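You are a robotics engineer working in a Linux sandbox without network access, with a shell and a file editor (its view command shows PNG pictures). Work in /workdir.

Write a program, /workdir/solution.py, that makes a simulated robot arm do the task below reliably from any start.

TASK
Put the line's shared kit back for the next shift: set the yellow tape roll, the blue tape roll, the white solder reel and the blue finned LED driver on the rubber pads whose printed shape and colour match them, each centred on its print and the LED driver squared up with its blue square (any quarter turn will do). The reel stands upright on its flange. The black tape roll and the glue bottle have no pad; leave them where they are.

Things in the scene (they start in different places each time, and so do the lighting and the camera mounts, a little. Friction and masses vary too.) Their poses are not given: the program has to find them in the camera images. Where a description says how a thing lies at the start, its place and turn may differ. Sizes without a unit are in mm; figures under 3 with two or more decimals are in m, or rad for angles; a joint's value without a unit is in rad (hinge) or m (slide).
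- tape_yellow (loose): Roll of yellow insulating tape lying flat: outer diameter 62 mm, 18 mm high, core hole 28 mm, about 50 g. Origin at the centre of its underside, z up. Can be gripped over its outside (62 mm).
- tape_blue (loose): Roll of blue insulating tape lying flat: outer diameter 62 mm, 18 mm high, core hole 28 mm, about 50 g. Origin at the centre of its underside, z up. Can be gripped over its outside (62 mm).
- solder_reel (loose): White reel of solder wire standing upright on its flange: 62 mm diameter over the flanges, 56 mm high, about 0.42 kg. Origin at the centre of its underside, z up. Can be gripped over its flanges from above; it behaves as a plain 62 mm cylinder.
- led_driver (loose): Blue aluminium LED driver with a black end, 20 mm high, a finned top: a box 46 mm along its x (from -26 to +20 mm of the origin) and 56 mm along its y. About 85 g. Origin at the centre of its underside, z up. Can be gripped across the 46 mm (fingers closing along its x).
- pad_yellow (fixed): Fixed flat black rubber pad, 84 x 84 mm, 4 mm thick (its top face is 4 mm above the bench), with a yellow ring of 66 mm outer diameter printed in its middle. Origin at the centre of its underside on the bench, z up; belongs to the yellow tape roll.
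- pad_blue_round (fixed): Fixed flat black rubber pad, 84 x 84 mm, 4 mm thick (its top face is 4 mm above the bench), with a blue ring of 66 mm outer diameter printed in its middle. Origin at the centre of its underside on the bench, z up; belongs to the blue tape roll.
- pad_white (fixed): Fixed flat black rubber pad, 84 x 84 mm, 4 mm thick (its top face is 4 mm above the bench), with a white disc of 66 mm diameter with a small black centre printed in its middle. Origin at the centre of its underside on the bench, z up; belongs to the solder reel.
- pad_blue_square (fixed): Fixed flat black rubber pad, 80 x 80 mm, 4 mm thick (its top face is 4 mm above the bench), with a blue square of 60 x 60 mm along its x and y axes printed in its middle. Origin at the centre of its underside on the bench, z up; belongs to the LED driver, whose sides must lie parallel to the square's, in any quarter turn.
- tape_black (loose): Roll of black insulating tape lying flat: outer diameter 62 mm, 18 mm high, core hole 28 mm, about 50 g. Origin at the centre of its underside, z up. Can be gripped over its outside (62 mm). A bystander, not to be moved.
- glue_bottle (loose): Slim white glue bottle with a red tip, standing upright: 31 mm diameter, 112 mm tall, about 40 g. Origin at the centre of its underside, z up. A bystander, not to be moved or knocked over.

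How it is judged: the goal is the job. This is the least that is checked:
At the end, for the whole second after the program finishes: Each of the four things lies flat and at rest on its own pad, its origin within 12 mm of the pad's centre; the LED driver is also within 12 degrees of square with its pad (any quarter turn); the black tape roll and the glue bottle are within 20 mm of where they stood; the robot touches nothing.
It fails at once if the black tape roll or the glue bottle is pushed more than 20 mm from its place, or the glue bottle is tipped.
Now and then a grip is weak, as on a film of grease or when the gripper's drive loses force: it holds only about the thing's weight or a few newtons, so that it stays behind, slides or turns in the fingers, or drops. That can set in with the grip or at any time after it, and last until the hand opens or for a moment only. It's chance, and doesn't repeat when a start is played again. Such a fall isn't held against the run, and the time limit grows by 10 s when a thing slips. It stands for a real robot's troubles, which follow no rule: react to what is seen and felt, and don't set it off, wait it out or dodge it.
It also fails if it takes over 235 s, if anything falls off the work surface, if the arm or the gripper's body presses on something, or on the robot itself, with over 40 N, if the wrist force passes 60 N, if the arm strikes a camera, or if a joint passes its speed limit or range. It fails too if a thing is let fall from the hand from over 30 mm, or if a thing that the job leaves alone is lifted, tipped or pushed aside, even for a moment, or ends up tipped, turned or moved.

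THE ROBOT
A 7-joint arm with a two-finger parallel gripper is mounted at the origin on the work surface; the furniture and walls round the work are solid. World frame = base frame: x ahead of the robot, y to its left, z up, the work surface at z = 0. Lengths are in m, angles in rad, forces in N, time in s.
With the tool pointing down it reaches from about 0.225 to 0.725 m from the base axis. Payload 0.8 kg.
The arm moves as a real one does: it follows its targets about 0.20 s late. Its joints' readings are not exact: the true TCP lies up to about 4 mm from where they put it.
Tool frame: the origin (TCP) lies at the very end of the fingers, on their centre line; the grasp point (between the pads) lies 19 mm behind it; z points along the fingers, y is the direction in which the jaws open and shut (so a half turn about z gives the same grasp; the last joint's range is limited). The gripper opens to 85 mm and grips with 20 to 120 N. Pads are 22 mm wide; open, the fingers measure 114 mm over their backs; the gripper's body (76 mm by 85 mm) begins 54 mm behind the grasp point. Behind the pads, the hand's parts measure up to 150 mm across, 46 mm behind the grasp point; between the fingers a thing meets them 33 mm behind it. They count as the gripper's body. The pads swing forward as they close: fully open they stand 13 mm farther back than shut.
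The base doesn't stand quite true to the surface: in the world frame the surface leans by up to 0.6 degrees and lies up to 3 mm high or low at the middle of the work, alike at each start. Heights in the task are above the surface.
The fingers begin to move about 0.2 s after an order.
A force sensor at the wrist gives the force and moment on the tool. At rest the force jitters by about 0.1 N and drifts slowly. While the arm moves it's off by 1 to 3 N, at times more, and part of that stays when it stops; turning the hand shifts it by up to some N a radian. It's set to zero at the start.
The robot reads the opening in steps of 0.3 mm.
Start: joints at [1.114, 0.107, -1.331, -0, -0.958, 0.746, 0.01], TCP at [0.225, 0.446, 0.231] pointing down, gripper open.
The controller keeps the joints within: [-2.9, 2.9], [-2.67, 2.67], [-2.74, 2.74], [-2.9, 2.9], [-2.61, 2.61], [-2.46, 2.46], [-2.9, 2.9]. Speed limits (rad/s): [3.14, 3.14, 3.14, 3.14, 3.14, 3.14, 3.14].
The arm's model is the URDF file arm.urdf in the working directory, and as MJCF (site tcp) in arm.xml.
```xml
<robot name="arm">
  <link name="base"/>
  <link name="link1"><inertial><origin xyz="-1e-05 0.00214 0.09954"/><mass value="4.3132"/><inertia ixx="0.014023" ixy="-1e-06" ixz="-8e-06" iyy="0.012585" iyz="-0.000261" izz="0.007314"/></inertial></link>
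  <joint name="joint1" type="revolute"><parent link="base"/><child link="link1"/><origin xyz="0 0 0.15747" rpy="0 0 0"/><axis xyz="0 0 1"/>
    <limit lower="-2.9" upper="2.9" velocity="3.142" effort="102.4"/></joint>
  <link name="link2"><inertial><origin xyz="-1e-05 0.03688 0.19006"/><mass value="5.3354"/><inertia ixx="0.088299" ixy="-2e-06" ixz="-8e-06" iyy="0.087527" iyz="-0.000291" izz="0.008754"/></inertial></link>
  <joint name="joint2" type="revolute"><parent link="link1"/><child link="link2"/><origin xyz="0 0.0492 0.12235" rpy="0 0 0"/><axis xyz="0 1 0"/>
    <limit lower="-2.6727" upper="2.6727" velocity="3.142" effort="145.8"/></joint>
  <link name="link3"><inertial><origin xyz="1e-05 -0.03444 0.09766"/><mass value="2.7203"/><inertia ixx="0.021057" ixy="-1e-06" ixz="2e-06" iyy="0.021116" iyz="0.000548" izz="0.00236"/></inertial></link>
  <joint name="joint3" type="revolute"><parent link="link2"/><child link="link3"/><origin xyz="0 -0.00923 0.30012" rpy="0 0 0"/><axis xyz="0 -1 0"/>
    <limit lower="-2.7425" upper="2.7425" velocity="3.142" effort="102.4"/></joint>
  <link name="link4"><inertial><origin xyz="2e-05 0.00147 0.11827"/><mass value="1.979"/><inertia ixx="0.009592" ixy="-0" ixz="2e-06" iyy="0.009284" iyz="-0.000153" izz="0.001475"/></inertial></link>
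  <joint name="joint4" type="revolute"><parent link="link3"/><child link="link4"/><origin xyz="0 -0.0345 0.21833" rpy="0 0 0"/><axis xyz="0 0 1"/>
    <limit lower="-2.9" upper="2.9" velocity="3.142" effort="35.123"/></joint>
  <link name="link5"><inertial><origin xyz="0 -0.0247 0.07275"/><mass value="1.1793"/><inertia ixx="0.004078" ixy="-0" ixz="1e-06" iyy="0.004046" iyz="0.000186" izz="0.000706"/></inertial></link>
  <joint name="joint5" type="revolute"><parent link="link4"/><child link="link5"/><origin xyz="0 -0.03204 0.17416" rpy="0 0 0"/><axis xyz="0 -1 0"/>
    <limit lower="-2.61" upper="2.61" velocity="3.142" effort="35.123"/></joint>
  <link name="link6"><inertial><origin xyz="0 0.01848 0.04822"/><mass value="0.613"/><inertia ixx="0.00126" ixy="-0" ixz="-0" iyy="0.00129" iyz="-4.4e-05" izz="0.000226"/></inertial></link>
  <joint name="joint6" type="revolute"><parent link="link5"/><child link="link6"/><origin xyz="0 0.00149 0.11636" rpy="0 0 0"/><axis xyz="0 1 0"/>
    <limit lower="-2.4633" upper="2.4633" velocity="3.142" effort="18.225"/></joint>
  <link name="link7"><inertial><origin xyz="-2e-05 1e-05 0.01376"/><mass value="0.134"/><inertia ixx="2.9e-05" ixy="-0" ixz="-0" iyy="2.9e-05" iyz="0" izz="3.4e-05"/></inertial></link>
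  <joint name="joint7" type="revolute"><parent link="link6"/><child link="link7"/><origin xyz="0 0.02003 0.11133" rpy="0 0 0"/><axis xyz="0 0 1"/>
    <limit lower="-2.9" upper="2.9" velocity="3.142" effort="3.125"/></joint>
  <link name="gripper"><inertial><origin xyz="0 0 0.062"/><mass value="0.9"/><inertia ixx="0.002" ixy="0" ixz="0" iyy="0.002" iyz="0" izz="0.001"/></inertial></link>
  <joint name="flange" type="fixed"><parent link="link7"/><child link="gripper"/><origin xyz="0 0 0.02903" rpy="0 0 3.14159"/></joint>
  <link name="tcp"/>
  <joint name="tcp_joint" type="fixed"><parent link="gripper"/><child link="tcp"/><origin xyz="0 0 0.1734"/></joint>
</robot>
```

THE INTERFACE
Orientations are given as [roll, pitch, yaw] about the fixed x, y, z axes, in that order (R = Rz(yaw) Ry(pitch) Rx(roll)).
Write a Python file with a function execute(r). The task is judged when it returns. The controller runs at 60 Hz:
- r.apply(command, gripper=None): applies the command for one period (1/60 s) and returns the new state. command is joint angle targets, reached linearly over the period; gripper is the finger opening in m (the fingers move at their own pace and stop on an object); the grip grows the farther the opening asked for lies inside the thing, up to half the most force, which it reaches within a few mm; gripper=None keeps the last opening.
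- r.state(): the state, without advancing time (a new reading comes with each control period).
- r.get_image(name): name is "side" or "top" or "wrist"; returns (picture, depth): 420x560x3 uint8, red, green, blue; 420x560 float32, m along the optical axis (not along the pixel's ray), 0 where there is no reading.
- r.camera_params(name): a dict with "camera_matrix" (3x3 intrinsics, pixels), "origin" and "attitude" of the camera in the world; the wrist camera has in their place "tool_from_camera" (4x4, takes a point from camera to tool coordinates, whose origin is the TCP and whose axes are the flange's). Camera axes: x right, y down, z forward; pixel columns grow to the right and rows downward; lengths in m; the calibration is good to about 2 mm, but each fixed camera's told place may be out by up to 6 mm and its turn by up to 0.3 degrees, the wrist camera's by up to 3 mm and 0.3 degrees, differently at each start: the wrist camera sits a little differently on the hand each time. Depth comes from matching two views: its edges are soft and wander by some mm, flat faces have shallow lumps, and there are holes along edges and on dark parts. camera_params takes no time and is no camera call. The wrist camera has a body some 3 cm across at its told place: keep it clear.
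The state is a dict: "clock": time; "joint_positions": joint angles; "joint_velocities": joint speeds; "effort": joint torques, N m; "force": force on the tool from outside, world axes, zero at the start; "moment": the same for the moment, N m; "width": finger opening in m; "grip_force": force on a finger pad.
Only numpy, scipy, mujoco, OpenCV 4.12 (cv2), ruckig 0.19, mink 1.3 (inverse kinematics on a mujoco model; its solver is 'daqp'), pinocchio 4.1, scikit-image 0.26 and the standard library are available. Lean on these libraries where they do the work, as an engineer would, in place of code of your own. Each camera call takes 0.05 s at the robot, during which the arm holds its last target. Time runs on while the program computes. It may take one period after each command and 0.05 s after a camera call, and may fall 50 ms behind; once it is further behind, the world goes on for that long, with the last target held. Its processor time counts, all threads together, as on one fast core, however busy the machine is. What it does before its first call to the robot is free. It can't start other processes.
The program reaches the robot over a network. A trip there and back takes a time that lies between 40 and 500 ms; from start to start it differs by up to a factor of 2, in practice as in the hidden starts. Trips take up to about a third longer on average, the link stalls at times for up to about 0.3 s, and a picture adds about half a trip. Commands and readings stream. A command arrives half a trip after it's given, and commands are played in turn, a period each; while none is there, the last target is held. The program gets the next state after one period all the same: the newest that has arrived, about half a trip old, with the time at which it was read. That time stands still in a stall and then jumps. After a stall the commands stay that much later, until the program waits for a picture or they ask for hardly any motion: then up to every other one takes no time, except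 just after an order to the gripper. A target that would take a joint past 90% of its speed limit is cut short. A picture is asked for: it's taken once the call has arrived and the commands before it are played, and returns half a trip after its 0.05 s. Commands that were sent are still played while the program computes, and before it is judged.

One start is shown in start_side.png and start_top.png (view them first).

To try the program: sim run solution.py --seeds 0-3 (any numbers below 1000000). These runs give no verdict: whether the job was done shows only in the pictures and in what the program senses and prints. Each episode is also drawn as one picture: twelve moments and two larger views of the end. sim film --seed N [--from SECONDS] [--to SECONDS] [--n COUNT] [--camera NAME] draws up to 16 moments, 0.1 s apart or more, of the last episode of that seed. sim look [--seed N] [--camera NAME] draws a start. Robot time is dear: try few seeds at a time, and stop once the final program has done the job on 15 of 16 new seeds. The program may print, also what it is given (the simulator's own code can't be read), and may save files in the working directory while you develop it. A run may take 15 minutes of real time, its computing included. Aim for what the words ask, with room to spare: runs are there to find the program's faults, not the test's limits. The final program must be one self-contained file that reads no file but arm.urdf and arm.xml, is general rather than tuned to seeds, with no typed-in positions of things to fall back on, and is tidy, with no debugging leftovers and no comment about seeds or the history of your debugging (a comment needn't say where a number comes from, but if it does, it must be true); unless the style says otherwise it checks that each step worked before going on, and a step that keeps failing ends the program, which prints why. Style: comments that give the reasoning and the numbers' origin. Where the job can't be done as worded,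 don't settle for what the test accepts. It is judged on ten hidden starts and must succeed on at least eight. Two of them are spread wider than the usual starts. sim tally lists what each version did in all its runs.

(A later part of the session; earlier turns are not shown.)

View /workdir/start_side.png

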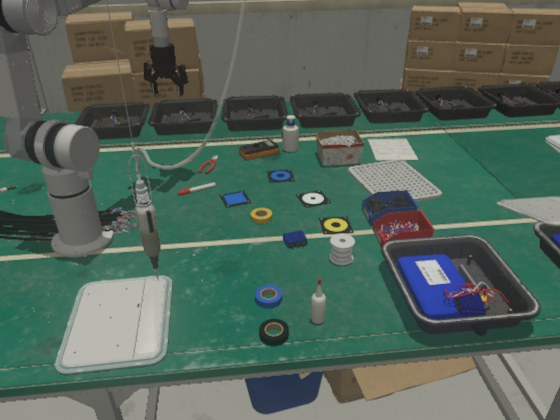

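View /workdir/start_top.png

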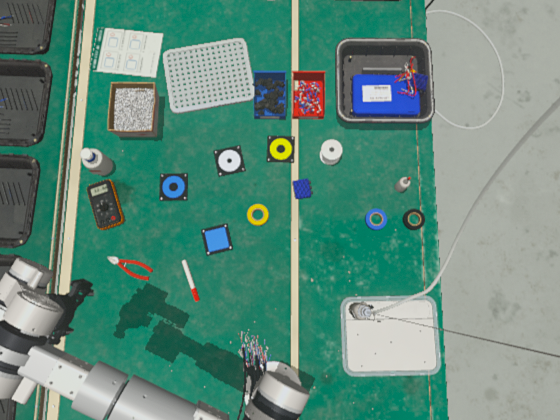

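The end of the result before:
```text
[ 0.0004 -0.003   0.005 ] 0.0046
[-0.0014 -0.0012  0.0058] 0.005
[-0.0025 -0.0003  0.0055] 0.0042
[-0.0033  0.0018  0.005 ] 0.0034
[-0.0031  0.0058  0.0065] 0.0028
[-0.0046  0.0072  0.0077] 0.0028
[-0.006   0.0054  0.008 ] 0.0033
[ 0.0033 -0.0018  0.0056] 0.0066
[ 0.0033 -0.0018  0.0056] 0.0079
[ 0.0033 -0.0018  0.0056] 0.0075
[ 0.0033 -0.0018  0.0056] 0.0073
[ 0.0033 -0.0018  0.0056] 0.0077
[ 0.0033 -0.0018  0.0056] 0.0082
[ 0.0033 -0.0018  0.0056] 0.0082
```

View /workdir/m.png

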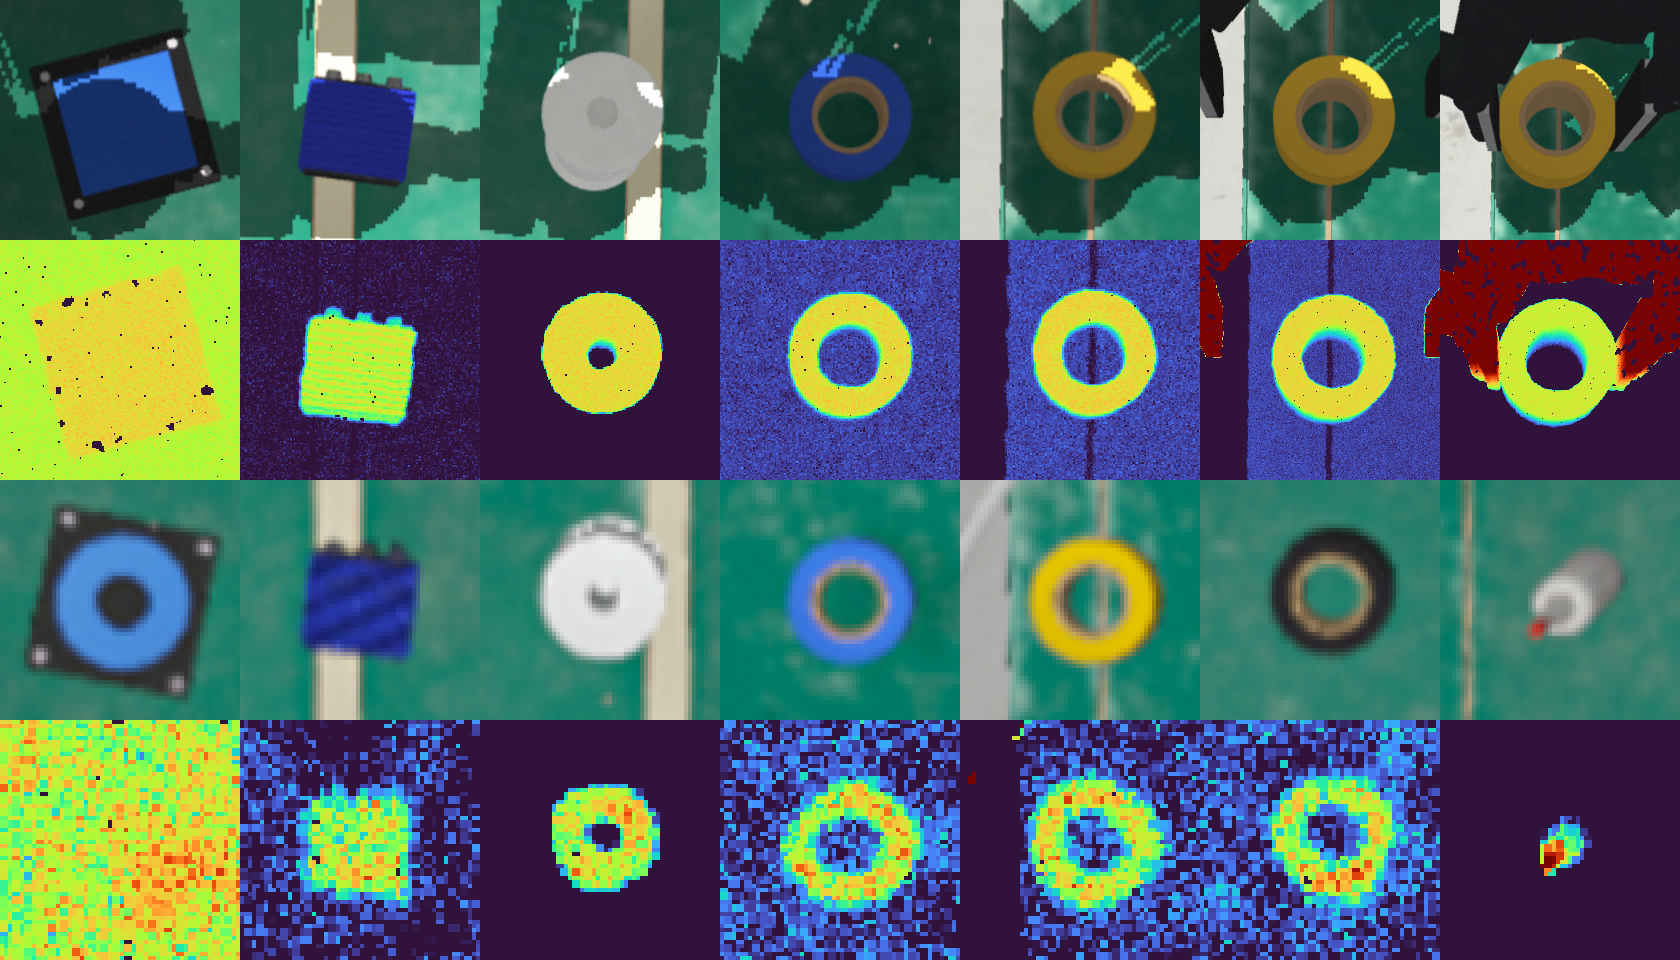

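```bash
cd /workdir; cat > solution.py <<'E'
"""Put two tape rolls, a solder reel and an LED driver back on their printed pads.

The top camera finds everything roughly; the wrist camera measures each pad and
thing from close by, first on the bench and again in the hand. Things are carried
low and round their neighbours, so that one that slips lands flat on the bare
bench, where it is found and picked up again. Each placing is checked with the
wrist camera, and the whole job once more with the top camera.

Units are m, rad, N and s. A pose is [x, y, z, yaw] of the TCP, tool pointing down.
"""
from dataclasses import dataclass

import cv2
import mink
import mujoco
import numpy as np
import ruckig
from scipy import ndimage
from scipy.spatial.transform import Rotation
from skimage.graph import route_through_array

cv2.setNumThreads(1)  # processor time counts for all threads together

DT = 1 / 60
OPEN = 0.085          # the gripper's full opening
PAD_TOP = 0.004       # the pads' thickness
LOOK_HEIGHT = 0.15    # clears the 112 mm bottle and centres what is below in the wrist picture
CARRY_GAP = 0.040     # under a carried thing: a reel that slips falls clear of the fingers
PAUSE_GAP = 0.010     # under a thing for the last look before it is set down
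SQUEEZE = 0.015       # asked inside a thing: full grip, and the fingers close if it goes
MAX_OFFSET = 0.005    # a placing is done again beyond these: under half of the
MAX_SKEW = np.radians(5)  # 12 mm and 12 degrees allowed
MIN_SCORE = 0.5       # of a shape match, where 1 is perfect
ATTEMPTS = 5          # per thing


class Failed(Exception):
    """The job can't go on."""


class Retry(Exception):
    """This attempt on a thing went wrong, and another may work."""


def wrap(angle, period):
    return (angle + period / 2) % period - period / 2


def azimuth(xy):
    return np.arctan2(xy[1], xy[0])


def turned(xy, yaw):
    """Coordinates of the points xy in axes that are turned by yaw."""
    c, s = np.cos(yaw), np.sin(yaw)
    return xy[..., 0] * c + xy[..., 1] * s, xy[..., 1] * c - xy[..., 0] * s


def plane_z(plane, xy):
    """Height at xy of the plane [a, b, c]: z = a x + b y + c."""
    return xy[..., 0] * plane[0] + xy[..., 1] * plane[1] + plane[2]


# ---------------------------------------------------------------- what to look for

@dataclass(frozen=True)
class Shape:
    """A coloured top face: a ring (size, hole) or a rectangle (size along x, length along y)."""
    name: str
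    colour: str
    height: float
    size: float
    hole: float = 0.0
    length: float = 0.0

    @property
    def radius(self):
        return np.hypot(self.size, self.length) / 2

    @property
    def period(self):
        """The turn after which a rectangle looks the same."""
        return np.pi / 2 if self.length == self.size else np.pi

    def template(self, step, yaw):
        """+1 on the face, -1 in its hole and in a 6 mm band round it, 0 elsewhere."""
        n = int((self.radius + 0.009) / step)
        x, y = turned(np.moveaxis(np.mgrid[-n:n + 1, -n:n + 1], 0, -1) * step, yaw)
        if self.length:
            outside = np.maximum(abs(x) - self.size / 2, abs(y) - self.length / 2)
        else:
            outside = np.hypot(x, y) - self.size / 2
            if self.hole:
                outside = np.maximum(outside, self.hole / 2 - np.hypot(x, y))
        return (np.clip(-2 * outside / step, -1, 1) * (outside < 0.006)).astype(np.float32)


# Sizes are the task's, except the holes, which were measured in wrist pictures.
# A roll's "hole" takes in its cardboard core, which hasn't the roll's colour.
PAD_OF = {
    Shape("yellow tape roll", "yellow", 0.018, 0.062, hole=0.036):
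        Shape("yellow ring pad", "yellow", PAD_TOP, 0.066, hole=0.027),
    Shape("blue tape roll", "blue", 0.018, 0.062, hole=0.036):
        Shape("blue ring pad", "blue", PAD_TOP, 0.066, hole=0.027),
    Shape("LED driver", "blue", 0.020, 0.046, length=0.056):
        Shape("blue square pad", "blue", PAD_TOP, 0.060, length=0.060),
    Shape("solder reel", "white", 0.056, 0.062, hole=0.014):
        Shape("white disc pad", "white", PAD_TOP, 0.066, hole=0.015),
}
BLACK_TAPE = Shape("black tape roll", "black", 0.018, 0.062, hole=0.036)
BOTTLE = Shape("glue bottle", "white or red", 0.112, 0.031)
BYSTANDERS = (BLACK_TAPE, BOTTLE)


@dataclass
class Sighting:
    xy: np.ndarray
    yaw: float
    top: float         # world z of the middle of the top face
    tilt: float = 0.0


def misfit(thing, seen, pad):
    """How far a thing is off its pad's centre, and how far out of square."""
    skew = abs(wrap(seen.yaw - pad.yaw, np.pi / 2)) if thing.length else 0.0
    return np.linalg.norm(seen.xy - pad.xy), skew


# ---------------------------------------------------------------- vision

class View:
    """One colour and depth picture, put into world coordinates.

    Heights are taken from the bench as fitted in the same picture, which cancels
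    the bench's lean and most of the camera's own error. Shapes are matched on the
    picture as projected onto the plane of their top face, where they have their
    true size, and a pixel counts only if both its colour and its height fit:
    that tells a roll from the print it lies on.
    """

    def __init__(self, picture, depth, camera_matrix, world_from_camera):
        self.k, self.pose = camera_matrix, world_from_camera
        v, u = np.indices(depth.shape)
        rays = np.dstack([u, v, np.ones_like(u)]) @ (self.pose[:3, :3] @ np.linalg.inv(self.k)).T
        depth = cv2.medianBlur(depth, 3)
        self.valid = depth > 0
        self.points = rays * depth[..., None] + self.pose[:3, 3]

        # The arm's shadow takes two thirds off the brightness but leaves the hue.
        # The hue ranges (0-180) lie round the hues seen in the pictures.
        hue, sat, value = cv2.split(cv2.cvtColor(picture, cv2.COLOR_RGB2HSV))
        green = (hue > 65) & (hue < 93) & (sat > 80) & self.valid
        green &= (abs(self.points[..., 2]) < 0.03) & (np.hypot(*self.points[..., :2].T).T < 0.9)
        if green.sum() < 2000:
            raise Failed("the bench is not in the picture")
        bright = value > 0.55 * np.percentile(value[green], 90)
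        white = bright & (sat < 55)
        self.colours = {
            "yellow": (hue > 17) & (hue < 38) & (sat > 110),
            "blue": (hue > 95) & (hue < 130) & (sat > 80) & (value > 35),
            "white": white,
            "white or red": white | (((hue < 10) | (hue > 170)) & bright),
            "black": ~bright & (sat < 110),
        }
        self.bench = self._fit_plane(self.points[green], 0.004)
        self.height = self.height_over(self.bench)

    @staticmethod
    def _fit_plane(points, tolerance):
        """The plane, no steeper than 45 degrees, that most points lie on (RANSAC)."""
        points = points[::len(points) // 2000 + 1]
        a, z = np.c_[points[:, :2], np.ones(len(points))], points[:, 2]
        picks = np.random.default_rng(0).integers(len(z), size=(80, 3))
        planes = (np.linalg.pinv(a[picks]) @ z[picks][..., None])[..., 0]
        votes = (abs(planes @ a.T - z) < tolerance).sum(axis=1)
        plane = planes[np.argmax(votes * (np.hypot(planes[:, 0], planes[:, 1]) < 1))]
        for _ in range(2):
            near = abs(a @ plane - z) < tolerance
            plane = np.linalg.lstsq(a[near], z[near], rcond=None)[0]
        return plane

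    def height_over(self, plane):
        return (self.points[..., 2] - plane_z(plane, self.points)).astype(np.float32)

    def project(self, image, plane, xy):
        """The image's values where it shows the points of the plane at xy."""
        world = np.dstack([xy, plane_z(plane, xy)])
        pixels = (world - self.pose[:3, 3]) @ self.pose[:3, :3] @ self.k.T
        pixels = (pixels[..., :2] / pixels[..., 2:]).astype(np.float32)
        return cv2.remap(image.astype(np.float32), pixels, None, cv2.INTER_LINEAR)

    def _match(self, shape, plane, band, centre, reach, step, yaws):
        """The best fit of the shape on the plane within reach of centre, or None."""
        height = self.height_over(plane)
        evidence = np.where(self.colours[shape.colour] & (abs(height) < band), 1.0, -1.0)
        evidence[~self.valid | (height > band + 0.01)] = 0  # unread or hidden: says nothing
        templates = [shape.template(step, yaw) for yaw in yaws]
        rim = len(templates[0]) // 2
        n = int(reach / step) + rim
        grid = centre + np.moveaxis(np.mgrid[-n:n + 1, -n:n + 1], 0, -1) * step
        # Blurred, a face that looks a little too small or large still peaks at its middle.
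        flat = cv2.GaussianBlur(self.project(evidence, plane, grid), None, 0.0008 / step)
        grid = grid[rim:-rim, rim:-rim]
        scores = np.array([cv2.matchTemplate(flat, t, cv2.TM_CCORR) / abs(t).sum() for t in templates])
        # Beyond the arm's reach stand bins with things of the same colours.
        scores[:, np.linalg.norm(grid, axis=-1) > 0.78] = -1
        turn, i, j = np.unravel_index(np.argmax(scores), scores.shape)
        if scores[turn, i, j] < MIN_SCORE:
            return None
        return Sighting(grid[i, j], yaws[turn], plane_z(plane, grid[i, j]),
                        np.arctan(np.hypot(*(plane - self.bench)[:2])))

    def _refine(self, shape, plane, band, centre, reach):
        """Match in steps of 2 mm and 6 degrees, then of 0.5 mm and 0.5 degrees."""
        coarse = np.arange(0, shape.period, np.radians(6)) if shape.length else [0.0]
        seen = self._match(shape, plane, band, centre, reach, 0.002, coarse)
        if seen is None:
            return None
        fine = seen.yaw + np.radians(np.arange(-6, 6.1, 0.5)) if shape.length else [0.0]
        return self._match(shape, plane, band, seen.xy, 0.004, 0.0005, fine)

    def search(self, shape, centre=(0.4, 0.0), reach=0.6):
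        """Find a shape that lies on the bench or on a pad; by default, anywhere."""
        if shape is BOTTLE:  # no flat top: take whatever of it is 35 to 115 mm up
            level, band = 0.075, 0.040
        elif shape in PAD_OF.values():  # up to half way to a roll's top
            level, band = PAD_TOP, 0.007
        else:
            level, band = shape.height + PAD_TOP / 2, 0.009
        return self._refine(shape, self.bench + [0, 0, level], band, np.asarray(centre), reach)

    def measure(self, thing, centre, top, play):
        """From close by, the place, height and tilt of a top face within play of world height top."""
        face = self.colours[thing.colour] & self.valid & (abs(self.points[..., 2] - top) < play)
        points = self.points[face]
        points = points[np.linalg.norm(points[:, :2] - centre, axis=1) < thing.radius + 0.008]
        if len(points) < 300:
            return None
        return self._refine(thing, self._fit_plane(points, 0.002), 0.004, centre, 0.024)


# ---------------------------------------------------------------- the arm

class Arm:
    """Streams smooth tool paths to the robot and waits for its late readings."""

    def __init__(self, robot):
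        self.robot = robot
        model = mujoco.MjModel.from_xml_path("arm.xml")
        self.target, self.reading = mink.Configuration(model), mink.Configuration(model)
        self.tcp_task = mink.FrameTask("tcp", "site", position_cost=1.0, orientation_cost=0.5)
        self.posture_task = mink.PostureTask(model, cost=[0, 0, 0, 0.01, 0, 0.01, 0])
        self.limits = [mink.ConfigurationLimit(model)]
        self.state = robot.state()
        self.target.update(np.array(self.state["joint_positions"]))
        self.pose = self.read_pose()
        self.opening = OPEN

    def frame(self, name="tcp", kind="site"):
        """World transform of a frame according to the joint readings."""
        self.reading.update(np.array(self.state["joint_positions"]))
        return self.reading.get_transform_frame_to_world(name, kind).as_matrix()

    def read_pose(self):
        tool = self.frame()
        bearing = azimuth(tool[:2, 3])
        return np.r_[tool[:3, 3], bearing + wrap(azimuth(tool[:2, 0]) - bearing, 2 * np.pi)]

    def tick(self, gripper=None):
        self.state = self.robot.apply(self.target.q, gripper)

    def _aim(self, pose):
        self.pose = pose
        down = mink.SO3.from_rpy_radians(np.pi, 0, pose[3])
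        self.tcp_task.set_target(mink.SE3.from_rotation_and_translation(down, pose[:3]))
        # The spare joint: joint 6 keeps its starting angle near the base and leans
        # the wrist outward farther off, so that the elbow never comes near straight.
        lean = np.interp(np.hypot(*pose[:2]), [0.5, 0.75], [0.746, 1.35])
        self.posture_task.set_target(np.array([0, 0, 0, 0, 0, lean, 0]))
        for _ in range(2):
            speeds = mink.solve_ik(self.target, [self.tcp_task, self.posture_task], DT, "daqp",
                                   damping=1e-5, limits=self.limits)
            self.target.integrate_inplace(speeds, DT)

    def follow(self, poses, speed, abort=lambda: False):
        """Run through the poses. Brakes and returns False as soon as abort() is true."""
        path = np.vstack([self.pose, poses])
        # A radian of yaw counts as 0.15 m, which keeps joint 7 well below its speed limit.
        lengths = np.linalg.norm(np.diff(path, axis=0) * [1, 1, 1, 0.15], axis=1)
        along = np.r_[0, np.cumsum(lengths + 1e-9)]
        timing, now, then = ruckig.Ruckig(1, DT), ruckig.InputParameter(1), ruckig.OutputParameter(1)
        now.target_position = [along[-1]]
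        now.max_velocity, now.max_acceleration, now.max_jerk = [speed], [0.6], [4.0]
        aborted, result = False, ruckig.Result.Working
        while result == ruckig.Result.Working:
            if not aborted and abort():
                aborted = True
                now.control_interface = ruckig.ControlInterface.Velocity
                now.max_acceleration, now.max_jerk = [1.2], [30.0]
            result = timing.update(now, then)
            then.pass_to_input(now)
            self._aim(np.array([np.interp(then.new_position[0], along, c) for c in path.T]))
            self.tick()
        return not aborted

    def to_height(self, z, speed, abort=lambda: False):
        return self.follow(np.r_[self.pose[:2], z, self.pose[3]], speed, abort)

    def settle(self, abort=lambda: False):
        """Wait until the readings are within 1 mm of the target. False if they never get there."""
        for _ in range(int(3.0 / DT)):  # lag, trip and a stall add up to under 1.5 s
            if abort():
                return False
            if np.linalg.norm((self.read_pose() - self.pose) * [1, 1, 1, 0.15]) < 0.001:
                return True
            self.tick()
        return False

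    def wait(self, seconds):
        """Wait by the robot's clock, which stands still while the link stalls."""
        end = self.state["clock"] + seconds
        while self.state["clock"] < end:
            self.tick()

    def grip(self, opening):
        """Order an opening and wait until the fingers have moved and stopped again."""
        self.opening, start = opening, self.state["width"]
        self.tick(opening)
        if abs(opening - start) < 0.002:
            return
        for _ in range(15):
            before = self.state["width"]
            self.wait(0.15)
            if abs(self.state["width"] - before) < 0.0005 and abs(before - start) > 0.002:
                return

    def empty(self):
        """True once fingers that were ordered into a thing have closed all the way."""
        return self.state["width"] < self.opening + 0.002

    def guard(self, newtons):
        """A test for whether the tool is pushed up by this much more than it is now."""
        zero = self.state["force"][2]
        return lambda: self.state["force"][2] - zero > newtons

    def picture(self, camera):
        """Picture, depth and calibration, taken at rest."""
        if not self.settle():
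            raise Failed("the arm doesn't reach its target")
        picture, depth = self.robot.get_image(camera)
        self.state = self.robot.state()
        return picture, depth, self.robot.camera_params(camera)


# ---------------------------------------------------------------- keeping clear

# Boxes round the hand in the tool frame: middle along x, half sizes along x and y,
# underside above the TCP. From the task's figures, rounded outward.
HAND = [
    (0.0, 0.012, 0.057, 0.000),    # open fingers
    (0.0, 0.022, 0.075, 0.045),    # their linkage
    (0.0, 0.040, 0.045, 0.070),    # body
    (0.045, 0.045, 0.040, 0.120),  # wrist camera
    (0.0, 0.060, 0.060, 0.170),    # wrist
]
CELL = 0.01
CELLS = np.moveaxis(np.mgrid[0:81, -75:76], 0, -1) * CELL


def gaps(obstacles, pose, box):
    """Level distance from a box on the hand to each obstacle [x, y, radius, height]."""
    x, y = turned(obstacles[:, :2] - pose[:2], pose[3])
    return np.hypot(np.maximum(abs(x - box[0]) - box[1], 0),
                    np.maximum(abs(y) - box[2], 0)) - obstacles[:, 2]


def clearance(obstacles, pose):
    """Least gap from the hand to whatever stands tall enough to meet it (z from the bench)."""
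    return min(gaps(obstacles[obstacles[:, 3] > pose[2] + box[3] - 0.005], pose, box).min(initial=1.0)
               for box in HAND)


def safe_height(obstacles, poses, boxes):
    """Lowest TCP height that passes 12 mm over all that comes within 15 mm of the boxes."""
    return max(obstacles[gaps(obstacles, pose, box) < 0.015, 3].max(initial=-1.0) + 0.012 - box[3]
               for pose in poses for box in boxes)


def footprint(obstacles):
    cells = np.zeros(CELLS.shape[:2], np.uint8)
    for x, y, radius in np.rint((obstacles[:, :3] - np.r_[CELLS[0, 0], 0]) / CELL).astype(int).tolist():
        cv2.circle(cells, (y, x), radius, 1, -1)
    return cells > 0


def route(start, goal, zones):
    """A smooth level path that keeps off each zone (cells, berth, weight) as far as it pays."""
    out_of_reach = abs(np.linalg.norm(CELLS, axis=-1) - 0.5) > 0.25
    cost = np.ones(CELLS.shape[:2])
    for cells, berth, weight in [(out_of_reach, 0.04, 300), *zones]:
        if cells.any():
            cost += weight * np.maximum(1 - ndimage.distance_transform_edt(~cells) * CELL / berth, 0) ** 2
    ends = np.clip(np.rint((np.array([start, goal]) - CELLS[0, 0]) / CELL), 0, np.subtract(cost.shape, 1))
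    steps = np.array(route_through_array(cost, *ends.astype(int).tolist())[0])
    corners = np.vstack([start, CELLS[steps[1:-1, 0], steps[1:-1, 1]], goal])
    # Eight points a cell, rounded off over 2.5 cells; mirroring the ends keeps them in place.
    points = np.linspace(corners[:-1], corners[1:], 8, endpoint=False, axis=1).reshape(-1, 2)
    padded = np.pad(np.vstack([points, goal]), [(80, 80), (0, 0)], "reflect", reflect_type="odd")
    return ndimage.gaussian_filter1d(padded, 20, axis=0)[80:-80]


# ---------------------------------------------------------------- the job

def grip_height(thing, width):
    """TCP height over a thing's underside for gripping it."""
    # The fingertips stay 6 mm above the underside, twice the wrist camera's height
    # error, and reach at most 25 mm down a thing. Part open they stand back from the
    # TCP: 13 mm at full opening, and about as its square, for they swing on an arc.
    return max(0.006, thing.height - 0.025) - 0.013 * (width / OPEN) ** 2


class Job:
    def __init__(self, robot):
        self.arm = Arm(robot)
        self.home = self.arm.pose.copy()  # there the arm hides nothing from the top camera
        self.wrist_shift = np.zeros(3)    # corrections to the told camera places
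        self.top_shift = np.zeros(3)
        self.where = {}                   # Shape -> its latest Sighting
        self.clutter = np.zeros((0, 4))
        self.off_bench = np.zeros(CELLS.shape[:2], bool)
        self.bench_z = 0.0                # where the wrist camera last saw it

    def say(self, text):
        print(f"{self.arm.state['clock']:5.1f} s  {text}")

    # ---- looking

    def top_view(self):
        self.hover(self.home[:2], self.home[3], self.home[2])
        picture, depth, told = self.arm.picture("top")
        pose = np.eye(4)
        pose[:3, :3] = Rotation.from_euler("xyz", told["attitude"]).as_matrix()
        pose[:3, 3] = told["origin"] + self.top_shift
        return View(picture, depth, np.array(told["camera_matrix"]), pose)

    def wrist_view(self):
        picture, depth, told = self.arm.picture("wrist")
        mount = np.array(told["tool_from_camera"])
        mount[:3, 3] += self.wrist_shift
        view = View(picture, depth, np.array(told["camera_matrix"]), self.arm.frame() @ mount)
        self.bench_z = plane_z(view.bench, self.arm.pose)
        return view

    def survey(self):
        """Find everything from above, then measure the pads with the wrist camera."""
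        view = self.top_view()
        for shape in [*PAD_OF, *PAD_OF.values(), *BYSTANDERS]:
            self.where[shape] = view.search(shape)
            if self.where[shape] is None:
                raise Failed(f"the top camera can't find the {shape.name}")
        self.map_clutter(view)

        pads = sorted(PAD_OF.values(), key=lambda pad: -azimuth(self.where[pad].xy))
        self.calibrate_wrist(pads[0])
        close = {pad: self.look_at_pad(pad, azimuth(self.where[pad].xy)) for pad in pads}
        # The pads, seen by both cameras, show how far the top camera is out.
        self.top_shift[:2] = np.mean([close[pad].xy - self.where[pad].xy for pad in pads], axis=0)
        for seen in self.where.values():
            seen.xy = seen.xy + self.top_shift[:2]
        self.clutter[:, :2] += self.top_shift[:2]
        self.where.update(close)
        self.say("found the four things, their pads and the two bystanders")

    def map_clutter(self, view):
        """Note the bench's edge and whatever else stands on it or hangs low over it."""
        self.off_bench = view.project(view.valid & (view.height < -0.05), view.bench, CELLS) > 0.5
        # The opening drops what is under 5 pixels wide: cords, and the false depths along them.
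        height = cv2.morphologyEx(view.height * view.valid, cv2.MORPH_OPEN, np.ones((5, 5)))
        standing = view.valid & (height > 0.015) & (height < 0.35)
        xy, height = view.points[standing][:, :2], height[standing]
        other = np.linalg.norm(xy, axis=1) < 0.85
        for shape in [*PAD_OF, *BYSTANDERS]:
            other &= np.linalg.norm(xy - self.where[shape].xy, axis=1) > shape.radius + 0.02
        for spot in np.linspace([0, 0], self.arm.pose[:2], 12):  # the arm itself
            other &= np.linalg.norm(xy - spot, axis=1) > 0.16
        cells, index = np.unique(np.rint(xy[other] / CELL), axis=0, return_inverse=True)
        tallest = np.zeros(len(cells))
        np.maximum.at(tallest, index.ravel(), height[other])
        self.clutter = np.c_[cells * CELL, np.full(len(cells), CELL / 2), tallest]

    def look_at_pad(self, pad, yaw):
        self.hover(self.where[pad].xy, yaw)
        for _ in range(2):
            seen = self.wrist_view().search(pad, self.where[pad].xy, 0.04)
            if seen:
                return seen
        raise Failed(f"the wrist camera can't find the {pad.name}")

    def calibrate_wrist(self, pad):
        """A half turn of the hand reverses the wrist camera's error in a pad's place."""
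        yaw = azimuth(self.where[pad].xy) + np.pi / 2
        error = (self.look_at_pad(pad, yaw).xy - self.look_at_pad(pad, yaw - np.pi).xy) / 2
        self.wrist_shift = self.arm.frame()[:3, :3].T @ np.r_[error, 0]
        if np.linalg.norm(error) > 0.010:  # its place and turn allow for about 6 mm
            raise Failed("the wrist camera is far from its told place")

    def look_at(self, thing, yaw):
        """Measure a thing from right above, searching more widely if it has moved."""
        for attempt in range(4):
            self.hover(self.where[thing].xy, yaw)
            view = self.wrist_view()
            seen = view.search(thing, self.where[thing].xy, 0.15)
            centre = seen.xy if seen else self.where[thing].xy
            # It may lie on a pad or lean on a neighbour: from 6 mm under its own height upward.
            seen = view.measure(thing, centre, self.bench_z + thing.height + 0.014, 0.020) or seen
            if seen and np.linalg.norm(seen.xy - self.arm.pose[:2]) < 0.025:
                self.where[thing] = seen
                return seen
            seen = seen or self.top_view().search(thing)
            if seen is None:
                break
            self.where[thing], yaw = seen, azimuth(seen.xy)
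        raise Failed(f"the {thing.name} is nowhere to be seen lying flat")

    # ---- planning

    def cylinders(self, shapes):
        """Obstacle rows for the shapes, tall enough for one that stands on a pad."""
        return np.array([[*self.where[s].xy, s.radius, s.height + PAD_TOP] for s in shapes])

    def obstacles(self, but=None):
        shapes = [s for s in [*PAD_OF, *BYSTANDERS] if s is not but]
        return np.vstack([self.cylinders(shapes), self.clutter])

    def best_grip(self, thing, xy, square_to=None):
        """The (yaw, width across, clearance) with most room for the hand round a thing at xy.

        Any yaw will do, or any quarter turn from square_to, the direction of a rectangle's x.
        """
        obstacles, bearing = self.obstacles(thing), azimuth(xy)
        if square_to is None:
            grips = [(yaw, thing.size) for yaw in bearing + np.radians(np.arange(-90, 91, 10))]
        else:  # within a quarter turn of the bearing, the camera faces away from the arm
            grips = [(bearing + wrap(square_to + turn - bearing, np.pi), width)
                     for turn, width in [(np.pi / 2, thing.size), (0, thing.length)]]
        grips = [(yaw, width, clearance(obstacles, [*xy, grip_height(thing, width), yaw]))
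                 for yaw, width in grips]
        # Room counts up to 35 mm; beyond that, prefer the narrow way and little wrist turn.
        return max(grips, key=lambda g: min(g[2], 0.035) - 1.5 * g[1] - 0.002 * abs(g[0] - bearing))

    def pick_grip(self, thing):
        seen = self.where[thing]
        return self.best_grip(thing, seen.xy, seen.yaw if thing.length else None)

    def place_grip(self, thing):
        pad_shape = PAD_OF[thing]
        pad = self.where[pad_shape]
        if not thing.length:
            return self.best_grip(thing, pad.xy)
        # On a square print neither quarter turn is the narrow way.
        obstacles, bearing = self.obstacles(thing), azimuth(pad.xy)
        yaws = bearing + wrap(pad.yaw + np.array([0, np.pi / 2]) - bearing, np.pi)
        grips = [(yaw, thing.size, clearance(obstacles, [*pad.xy, 0.0, yaw])) for yaw in yaws]
        return max(grips, key=lambda g: min(g[2], 0.035) - 0.002 * abs(g[0] - bearing))

    def path_to(self, xy, yaw, zones):
        """Poses at the present height from here to xy, turning evenly on the way."""
        points = route(self.arm.pose[:2], xy, zones)
        return np.c_[points, np.full(len(points), self.arm.pose[2]),
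                     np.linspace(self.arm.pose[3], yaw, len(points))]

    # ---- moving

    def hover(self, xy, yaw, z=LOOK_HEIGHT):
        """Take the empty hand up, then over everything on the bench to xy."""
        if self.arm.pose[2] < LOOK_HEIGHT - 0.001:
            self.arm.to_height(LOOK_HEIGHT, 0.2)
        if np.allclose(self.arm.pose, [*xy, z, yaw], atol=0.005):
            return
        hanging = self.clutter[self.clutter[:, 3] > LOOK_HEIGHT - 0.02]
        path = self.path_to(xy, yaw, [(footprint(hanging), 0.13, 100)])
        path[:, 2] = np.linspace(self.arm.pose[2], z, len(path))
        self.arm.follow(path, 0.25)

    def pick(self, thing):
        """Grip a thing that has just been measured; returns the TCP's height over its underside."""
        arm, seen = self.arm, self.where[thing]
        yaw, width, room = self.pick_grip(thing)
        if room < 0.004:
            raise Failed(f"there is no room for the hand round the {thing.name}")
        arm.grip(min(OPEN, width + 0.026))
        arm.follow([*seen.xy, LOOK_HEIGHT, yaw], 0.25)
        underside = max(seen.top - thing.height, self.bench_z)
        hold = grip_height(thing, width)
        bumped = arm.guard(10.0)  # well above the 1 to 3 N that motion adds
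        if not (arm.to_height(seen.top + 0.005, 0.15, bumped)
                and arm.to_height(underside + hold, 0.03, bumped) and arm.settle(bumped)):
            raise Retry("the fingers met something on the way down")
        arm.grip(width - SQUEEZE)
        if abs(arm.state["width"] - width) > 0.007:
            found = arm.state["width"]
            arm.grip(OPEN)
            raise Retry(f"the fingers stopped at {found * 1000:.0f} mm")
        return hold

    def check_held(self, thing, finished=True):
        """Give up the attempt if the fingers have lost the thing, which then lies about here."""
        if not finished or self.arm.empty():
            raise Retry("it slipped out of the fingers")
        self.where[thing].xy = self.arm.read_pose()[:2]

    def carry(self, thing, hold, yaw):
        """Lift a gripped thing and take it over its pad, as low as is safe."""
        arm, obstacles = self.arm, self.obstacles(thing)
        # In case it falls, pass over nothing and stay in from the edge. The berths
        # are half the fingers' width, or half the hand's, with 20 to 45 mm to spare.
        path = self.path_to(self.where[PAD_OF[thing]].xy, yaw, [
            (footprint(obstacles) | self.off_bench, 0.07, 20),
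            (footprint(obstacles[obstacles[:, 3] > CARRY_GAP - 0.012]), 0.09, 100),
            (footprint(np.vstack([self.cylinders(BYSTANDERS), obstacles[obstacles[:, 3] > 0.09]])), 0.12, 100),
        ])
        load = (0.0, thing.radius, thing.radius, -hold)
        height = max(CARRY_GAP + hold, safe_height(obstacles, path[::8], [*HAND, load]))
        if height > LOOK_HEIGHT + 0.03:
            arm.grip(OPEN)
            raise Failed(f"there is no clear way from the {thing.name} to its pad")
        path[:, 2] = self.bench_z + height

        def lost():
            if not arm.empty():
                self.where[thing].xy = arm.read_pose()[:2]
            return arm.empty()

        arm.to_height(path[0, 2], 0.10, lost)
        arm.settle(lost)
        self.check_held(thing)
        arm.follow(path, 0.18, lost)
        arm.settle(lost)
        self.check_held(thing)

    def line_up(self, thing, hold):
        """Measure the thing in the hand and bring it just over its print.

        Returns the TCP's height over the thing's lowest point, or None if it can't be made out.
        """
        arm, pad = self.arm, self.where[PAD_OF[thing]]
        view = self.wrist_view()
        self.check_held(thing)
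        tcp = arm.read_pose()
        seen = view.measure(thing, tcp[:2], tcp[2] - hold + thing.height - 0.004, 0.022)
        if seen is None:
            return None
        hold = tcp[2] - seen.top + thing.height * np.cos(seen.tilt) + thing.radius * np.sin(seen.tilt)
        turn = wrap(pad.yaw - seen.yaw, np.pi / 2) if thing.length else 0.0
        offset = np.array(turned(seen.xy - tcp[:2], -turn))
        z = min(arm.pose[2], self.bench_z + PAD_TOP + PAUSE_GAP + hold)
        arm.follow([*(pad.xy - offset), z, tcp[3] + turn], 0.05, arm.empty)
        return hold

    def place(self, thing, hold):
        """Set a held thing down on the pad below, and let go."""
        arm = self.arm
        lowest = hold
        for _ in range(2):  # the second look catches any sliding on the way down
            lowest = self.line_up(thing, hold) or lowest
        arm.settle()
        self.check_held(thing)
        # The arm gives about 1 mm for 3 N and its readings come up to a second late, so
        # creep, and aim only 3 mm past the expected touch.
        touched = arm.guard(4.0)
        if arm.to_height(self.bench_z + PAD_TOP + lowest - 0.003, 0.007, touched):
            arm.settle(touched)
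        if touched():  # take the load off before letting go
            arm.to_height(arm.read_pose()[2], 0.02)
        arm.grip(OPEN)
        if arm.state["width"] < OPEN - 0.005:
            raise Failed(f"the gripper doesn't let go of the {thing.name}")

    def put_back(self, thing):
        """Move a thing until the wrist camera sees it sitting right on its pad."""
        pad, yaw = self.where[PAD_OF[thing]], self.pick_grip(thing)[0]
        for attempt in range(ATTEMPTS + 1):
            seen = self.look_at(thing, yaw)
            offset, skew = misfit(thing, seen, pad)
            if offset < MAX_OFFSET and skew < MAX_SKEW and seen.tilt < np.radians(5):
                self.say(f"{thing.name}: on its pad, {describe(thing, offset, skew)}")
                return
            if attempt == ATTEMPTS:
                raise Failed(f"the {thing.name} isn't on its pad after {ATTEMPTS} attempts")
            if offset < 0.05:
                self.say(f"{thing.name}: {describe(thing, offset, skew)}, placing it again")
            place_yaw, _, room = self.place_grip(thing)
            if room < 0.004:
                raise Failed(f"there is no room for the hand at the {PAD_OF[thing].name}")
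            try:
                hold = self.pick(thing)
                self.carry(thing, hold, place_yaw)
                self.place(thing, hold)
            except Retry as trouble:
                self.say(f"{thing.name}: {trouble}")
                self.arm.to_height(LOOK_HEIGHT, 0.2)
                self.arm.grip(OPEN)
            yaw = self.arm.pose[3]

    def run(self):
        self.survey()
        start = {shape: self.where[shape].xy for shape in BYSTANDERS}
        waiting = list(PAD_OF)
        while waiting:
            # A thing that is hemmed in waits until its neighbours have gone.
            thing = max(waiting, key=lambda t: min(self.pick_grip(t)[2], 0.02))
            self.put_back(thing)
            waiting.remove(thing)

        # Later work could have knocked a thing off its place. The top camera is the
        # coarser one, so where it doubts, the wrist camera decides.
        view = self.top_view()
        for thing, pad_shape in PAD_OF.items():
            pad = self.where[pad_shape]
            seen = view.search(thing, pad.xy, 0.04)
            offset, skew = misfit(thing, seen, pad) if seen else (np.inf, 0.0)
            self.say(f"from above, {thing.name}: {describe(thing, offset, skew)}")
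            if offset > 1.5 * MAX_OFFSET or skew > 1.5 * MAX_SKEW:
                self.put_back(thing)
        for shape in BYSTANDERS:
            seen = view.search(shape, start[shape], 0.04)
            if seen is None or np.linalg.norm(seen.xy - start[shape]) > 0.010:
                raise Failed(f"the {shape.name} no longer seems to be where it stood")
            self.say(f"from above, {shape.name}: {np.linalg.norm(seen.xy - start[shape]) * 1000:.1f} mm "
                     "from where it stood")
        self.say("done")


def describe(thing, offset, skew):
    text = f"{offset * 1000:.1f} mm off centre"
    return f"{text}, {np.degrees(skew):.1f} degrees out of square" if thing.length else text


def execute(r):
    job = Job(r)
    try:
        job.run()
    except Failed as reason:
        job.say(f"stopped: {reason}")
E
cat > t2.py <<'E'
import pickle,glob,time,numpy as np,cv2
import solution as S
from solution import *
S.MIN_SCORE=-1
src=open('solution.py').read().replace("        if scores[turn, i, j] < MIN_SCORE:","        SC.append(round(float(scores[turn,i,j]),2))\n        if scores[turn, i, j] < MIN_SCORE:")
SC=[];exec(src)
def rep(n,s,t):
    print('  %-18s'%n,s and (s.xy.round(4),round(np.degrees(s.yaw),1),round(s.top,4),round(np.degrees(s.tilt),1)),SC[:],round(time.time()-t,3));SC.clear()
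for f in sorted(glob.glob('d/p*')):
    (im,d),p=pickle.load(open(f,'rb'))['top'];T=np.eye(4);T[:3,:3]=Rotation.from_euler('xyz',p['attitude']).as_matrix();T[:3,3]=p['origin']
    t=time.time();v=View(im,d,p['camera_matrix'],T);print(f,v.bench,time.time()-t)
    for s in [*PAD_OF,*PAD_OF.values(),*BYSTANDERS]:
        t=time.time();rep(s.name,v.search(s),t)
out,log=pickle.load(open('d/w3.pkl','rb'))
Y,B,D,R=PAD_OF
for n,(im,d),p,T,s,pose in out:
    sh={'pw':PAD_OF[R],'ps':PAD_OF[D],'pb':PAD_OF[B],'py':PAD_OF[Y],'py2':PAD_OF[Y],'py3':PAD_OF[Y],'drv':D,'reel':R,'bt':B}.get(n,Y)
    v=View(im,d,p['camera_matrix'],T@p['tool_from_camera']);t=time.time()
    se=v.search(sh,pose[:2],.15);rep(n,se,t)
    if sh in PAD_OF:
        t=time.time();rep('   m',v.measure(sh,pose[:2],(.055 if n=='ythand' else sh.height+.017),.02),t)
E
python3 t2.py
```

```text
d/p13707915.pkl [ 0.00333567 -0.00224961  0.00546754] 0.02462482452392578
  yellow tape roll   (array([ 0.3815, -0.4365]), np.float64(0.0), np.float64(0.0277), np.float64(0.0)) [0.81, 0.77] 0.049
  blue tape roll     (array([ 0.392, -0.197]), np.float64(0.0), np.float64(0.0272), np.float64(0.0)) [0.71, 0.68] 0.024
  LED driver         (array([ 0.662 , -0.0545]), np.float64(180.0), np.float64(0.0298), np.float64(0.0)) [0.62, 0.6] 0.16
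  solder reel        None [0.5, 0.48] 0.028
  yellow ring pad    (array([0.5075, 0.044 ]), np.float64(0.0), np.float64(0.0111), np.float64(0.0)) [0.74, 0.71] 0.027
  blue ring pad      (array([0.393 , 0.1745]), np.float64(0.0), np.float64(0.0104), np.float64(0.0)) [0.69, 0.67] 0.026
  blue square pad    (array([0.53 , 0.198]), np.float64(15.5), np.float64(0.0108), np.float64(0.0)) [0.78, 0.75] 0.106
  white disc pad     (array([0.537, 0.341]), np.float64(0.0), np.float64(0.0105), np.float64(0.0)) [0.71, 0.69] 0.024
  black tape roll    (array([ 0.6385, -0.229 ]), np.float64(0.0), np.float64(0.0281), np.float64(0.0)) [0.55, 0.51] 0.021
  glue bottle        (array([ 0.597 , -0.3655]), np.float64(0.0), np.float64(0.0833), np.float64(0.0)) [0.76, 0.74] 0.019
d/p13708245.pkl [ 0.00386398  0.00506331 -0.00448993] 0.010064363479614258
  yellow tape roll   (array([ 0.5455, -0.2535]), np.float64(0.0), np.float64(0.0163), np.float64(0.0)) [0.64, 0.61] 0.022
  blue tape roll     (array([ 0.529, -0.161]), np.float64(0.0), np.float64(0.0167), np.float64(0.0)) [0.63, 0.6] 0.021
  LED driver         (array([0.54  , 0.0195]), np.float64(90.0), np.float64(0.0197), np.float64(0.0)) [0.68, 0.66] 0.139
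  solder reel        (array([ 0.6265, -0.128 ]), np.float64(0.0), np.float64(0.0553), np.float64(0.0)) [0.66, 0.63] 0.022
  yellow ring pad    (array([0.4185, 0.131 ]), np.float64(0.0), np.float64(0.0018), np.float64(0.0)) [0.66, 0.63] 0.022
  blue ring pad      (array([0.5365, 0.346 ]), np.float64(0.0), np.float64(0.0033), np.float64(0.0)) [0.7, 0.67] 0.022
  blue square pad    (array([0.5475, 0.1575]), np.float64(0.0), np.float64(0.0024), np.float64(0.0)) [0.84, 0.79] 0.1
  white disc pad     (array([0.7125, 0.0205]), np.float64(0.0), np.float64(0.0024), np.float64(0.0)) [0.72, 0.69] 0.022
  black tape roll    (array([ 0.4245, -0.229 ]), np.float64(0.0), np.float64(0.016), np.float64(0.0)) [0.56, 0.53] 0.022
  glue bottle        (array([ 0.5875, -0.3565]), np.float64(0.0), np.float64(0.071), np.float64(0.0)) [0.66, 0.64] 0.019
d/p13708561.pkl [0.00610942 0.00344627 0.00259355] 0.011138200759887695
  yellow tape roll   (array([ 0.5765, -0.1825]), np.float64(0.0), np.float64(0.0255), np.float64(0.0)) [0.63, 0.6] 0.026
  blue tape roll     (array([ 0.441, -0.391]), np.float64(0.0), np.float64(0.0239), np.float64(0.0)) [0.74, 0.72] 0.022
  LED driver         (array([ 0.618 , -0.3085]), np.float64(109.5), np.float64(0.0273), np.float64(0.0)) [0.75, 0.72] 0.132
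  solder reel        (array([ 0.6875, -0.158 ]), np.float64(0.0), np.float64(0.0642), np.float64(0.0)) [0.75, 0.72] 0.024
  yellow ring pad    (array([0.5955, 0.035 ]), np.float64(0.0), np.float64(0.0104), np.float64(0.0)) [0.69, 0.67] 0.022
  blue ring pad      (array([0.4585, 0.266 ]), np.float64(0.0), np.float64(0.0103), np.float64(0.0)) [0.66, 0.63] 0.023
  blue square pad    (array([0.4455, 0.0515]), np.float64(0.0), np.float64(0.0095), np.float64(0.0)) [0.79, 0.74] 0.099
  white disc pad     (array([0.5995, 0.2635]), np.float64(0.0), np.float64(0.0112), np.float64(0.0)) [0.71, 0.69] 0.024
  black tape roll    (array([ 0.646 , -0.3955]), np.float64(0.0), np.float64(0.0252), np.float64(0.0)) [0.62, 0.58] 0.021
  glue bottle        (array([ 0.441 , -0.0935]), np.float64(0.0), np.float64(0.08), np.float64(0.0)) [0.83, 0.8] 0.019
  pw                 (array([0.5385, 0.342 ]), np.float64(0.0), np.float64(0.0086), np.float64(0.0)) [0.93, 0.92] 0.006
  ps                 (array([0.5315, 0.1985]), np.float64(14.5), np.float64(0.0086), np.float64(0.0)) [0.93, 0.93] 0.052
  pb                 (array([0.394 , 0.1755]), np.float64(0.0), np.float64(0.0079), np.float64(0.0)) [0.87, 0.86] 0.007
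  py                 (array([0.5075, 0.0445]), np.float64(0.0), np.float64(0.0082), np.float64(0.0)) [0.92, 0.88] 0.006
  py2                (array([0.5075, 0.046 ]), np.float64(0.0), np.float64(0.0082), np.float64(0.0)) [0.83, 0.79] 0.007
  py3                (array([0.506 , 0.0445]), np.float64(0.0), np.float64(0.0082), np.float64(0.0)) [0.92, 0.89] 0.006
  drv                (array([ 0.664 , -0.0535]), np.float64(172.5), np.float64(0.0269), np.float64(0.0)) [0.89, 0.87] 0.049
     m               (array([ 0.6625, -0.0535]), np.float64(172.5), np.float64(0.0212), np.float64(1.3)) [0.94, 0.91] 0.052
  reel               (array([ 0.521 , -0.0955]), np.float64(0.0), np.float64(0.0621), np.float64(0.0)) [0.91, 0.89] 0.006
     m               (array([ 0.52 , -0.095]), np.float64(0.0), np.float64(0.0584), np.float64(0.1)) [0.93, 0.91] 0.007
  bt                 (array([ 0.389 , -0.1975]), np.float64(0.0), np.float64(0.0234), np.float64(0.0)) [0.91, 0.86] 0.006
     m               (array([ 0.3875, -0.197 ]), np.float64(0.0), np.float64(0.0196), np.float64(0.1)) [0.87, 0.85] 0.007
  yt                 (array([ 0.379 , -0.4365]), np.float64(0.0), np.float64(0.0229), np.float64(0.0)) [0.89, 0.87] 0.006
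     m               (array([ 0.378, -0.436]), np.float64(0.0), np.float64(0.0191), np.float64(0.1)) [0.9, 0.87] 0.007
  ytlow              (array([ 0.381, -0.437]), np.float64(0.0), np.float64(0.0228), np.float64(0.0)) [0.91, 0.87] 0.006
     m               (array([ 0.3795, -0.436 ]), np.float64(0.0), np.float64(0.0191), np.float64(0.2)) [0.9, 0.87] 0.007
  ythand             None [0.14] 0.003
     m               (array([ 0.38 , -0.444]), np.float64(0.0), np.float64(0.0552), np.float64(0.1)) [0.85, 0.81] 0.007
  yt2                (array([ 0.3805, -0.446 ]), np.float64(0.0), np.float64(0.0232), np.float64(0.0)) [0.9, 0.87] 0.006
     m               (array([ 0.3795, -0.4455]), np.float64(0.0), np.float64(0.0194), np.float64(0.2)) [0.9, 0.87] 0.007
```

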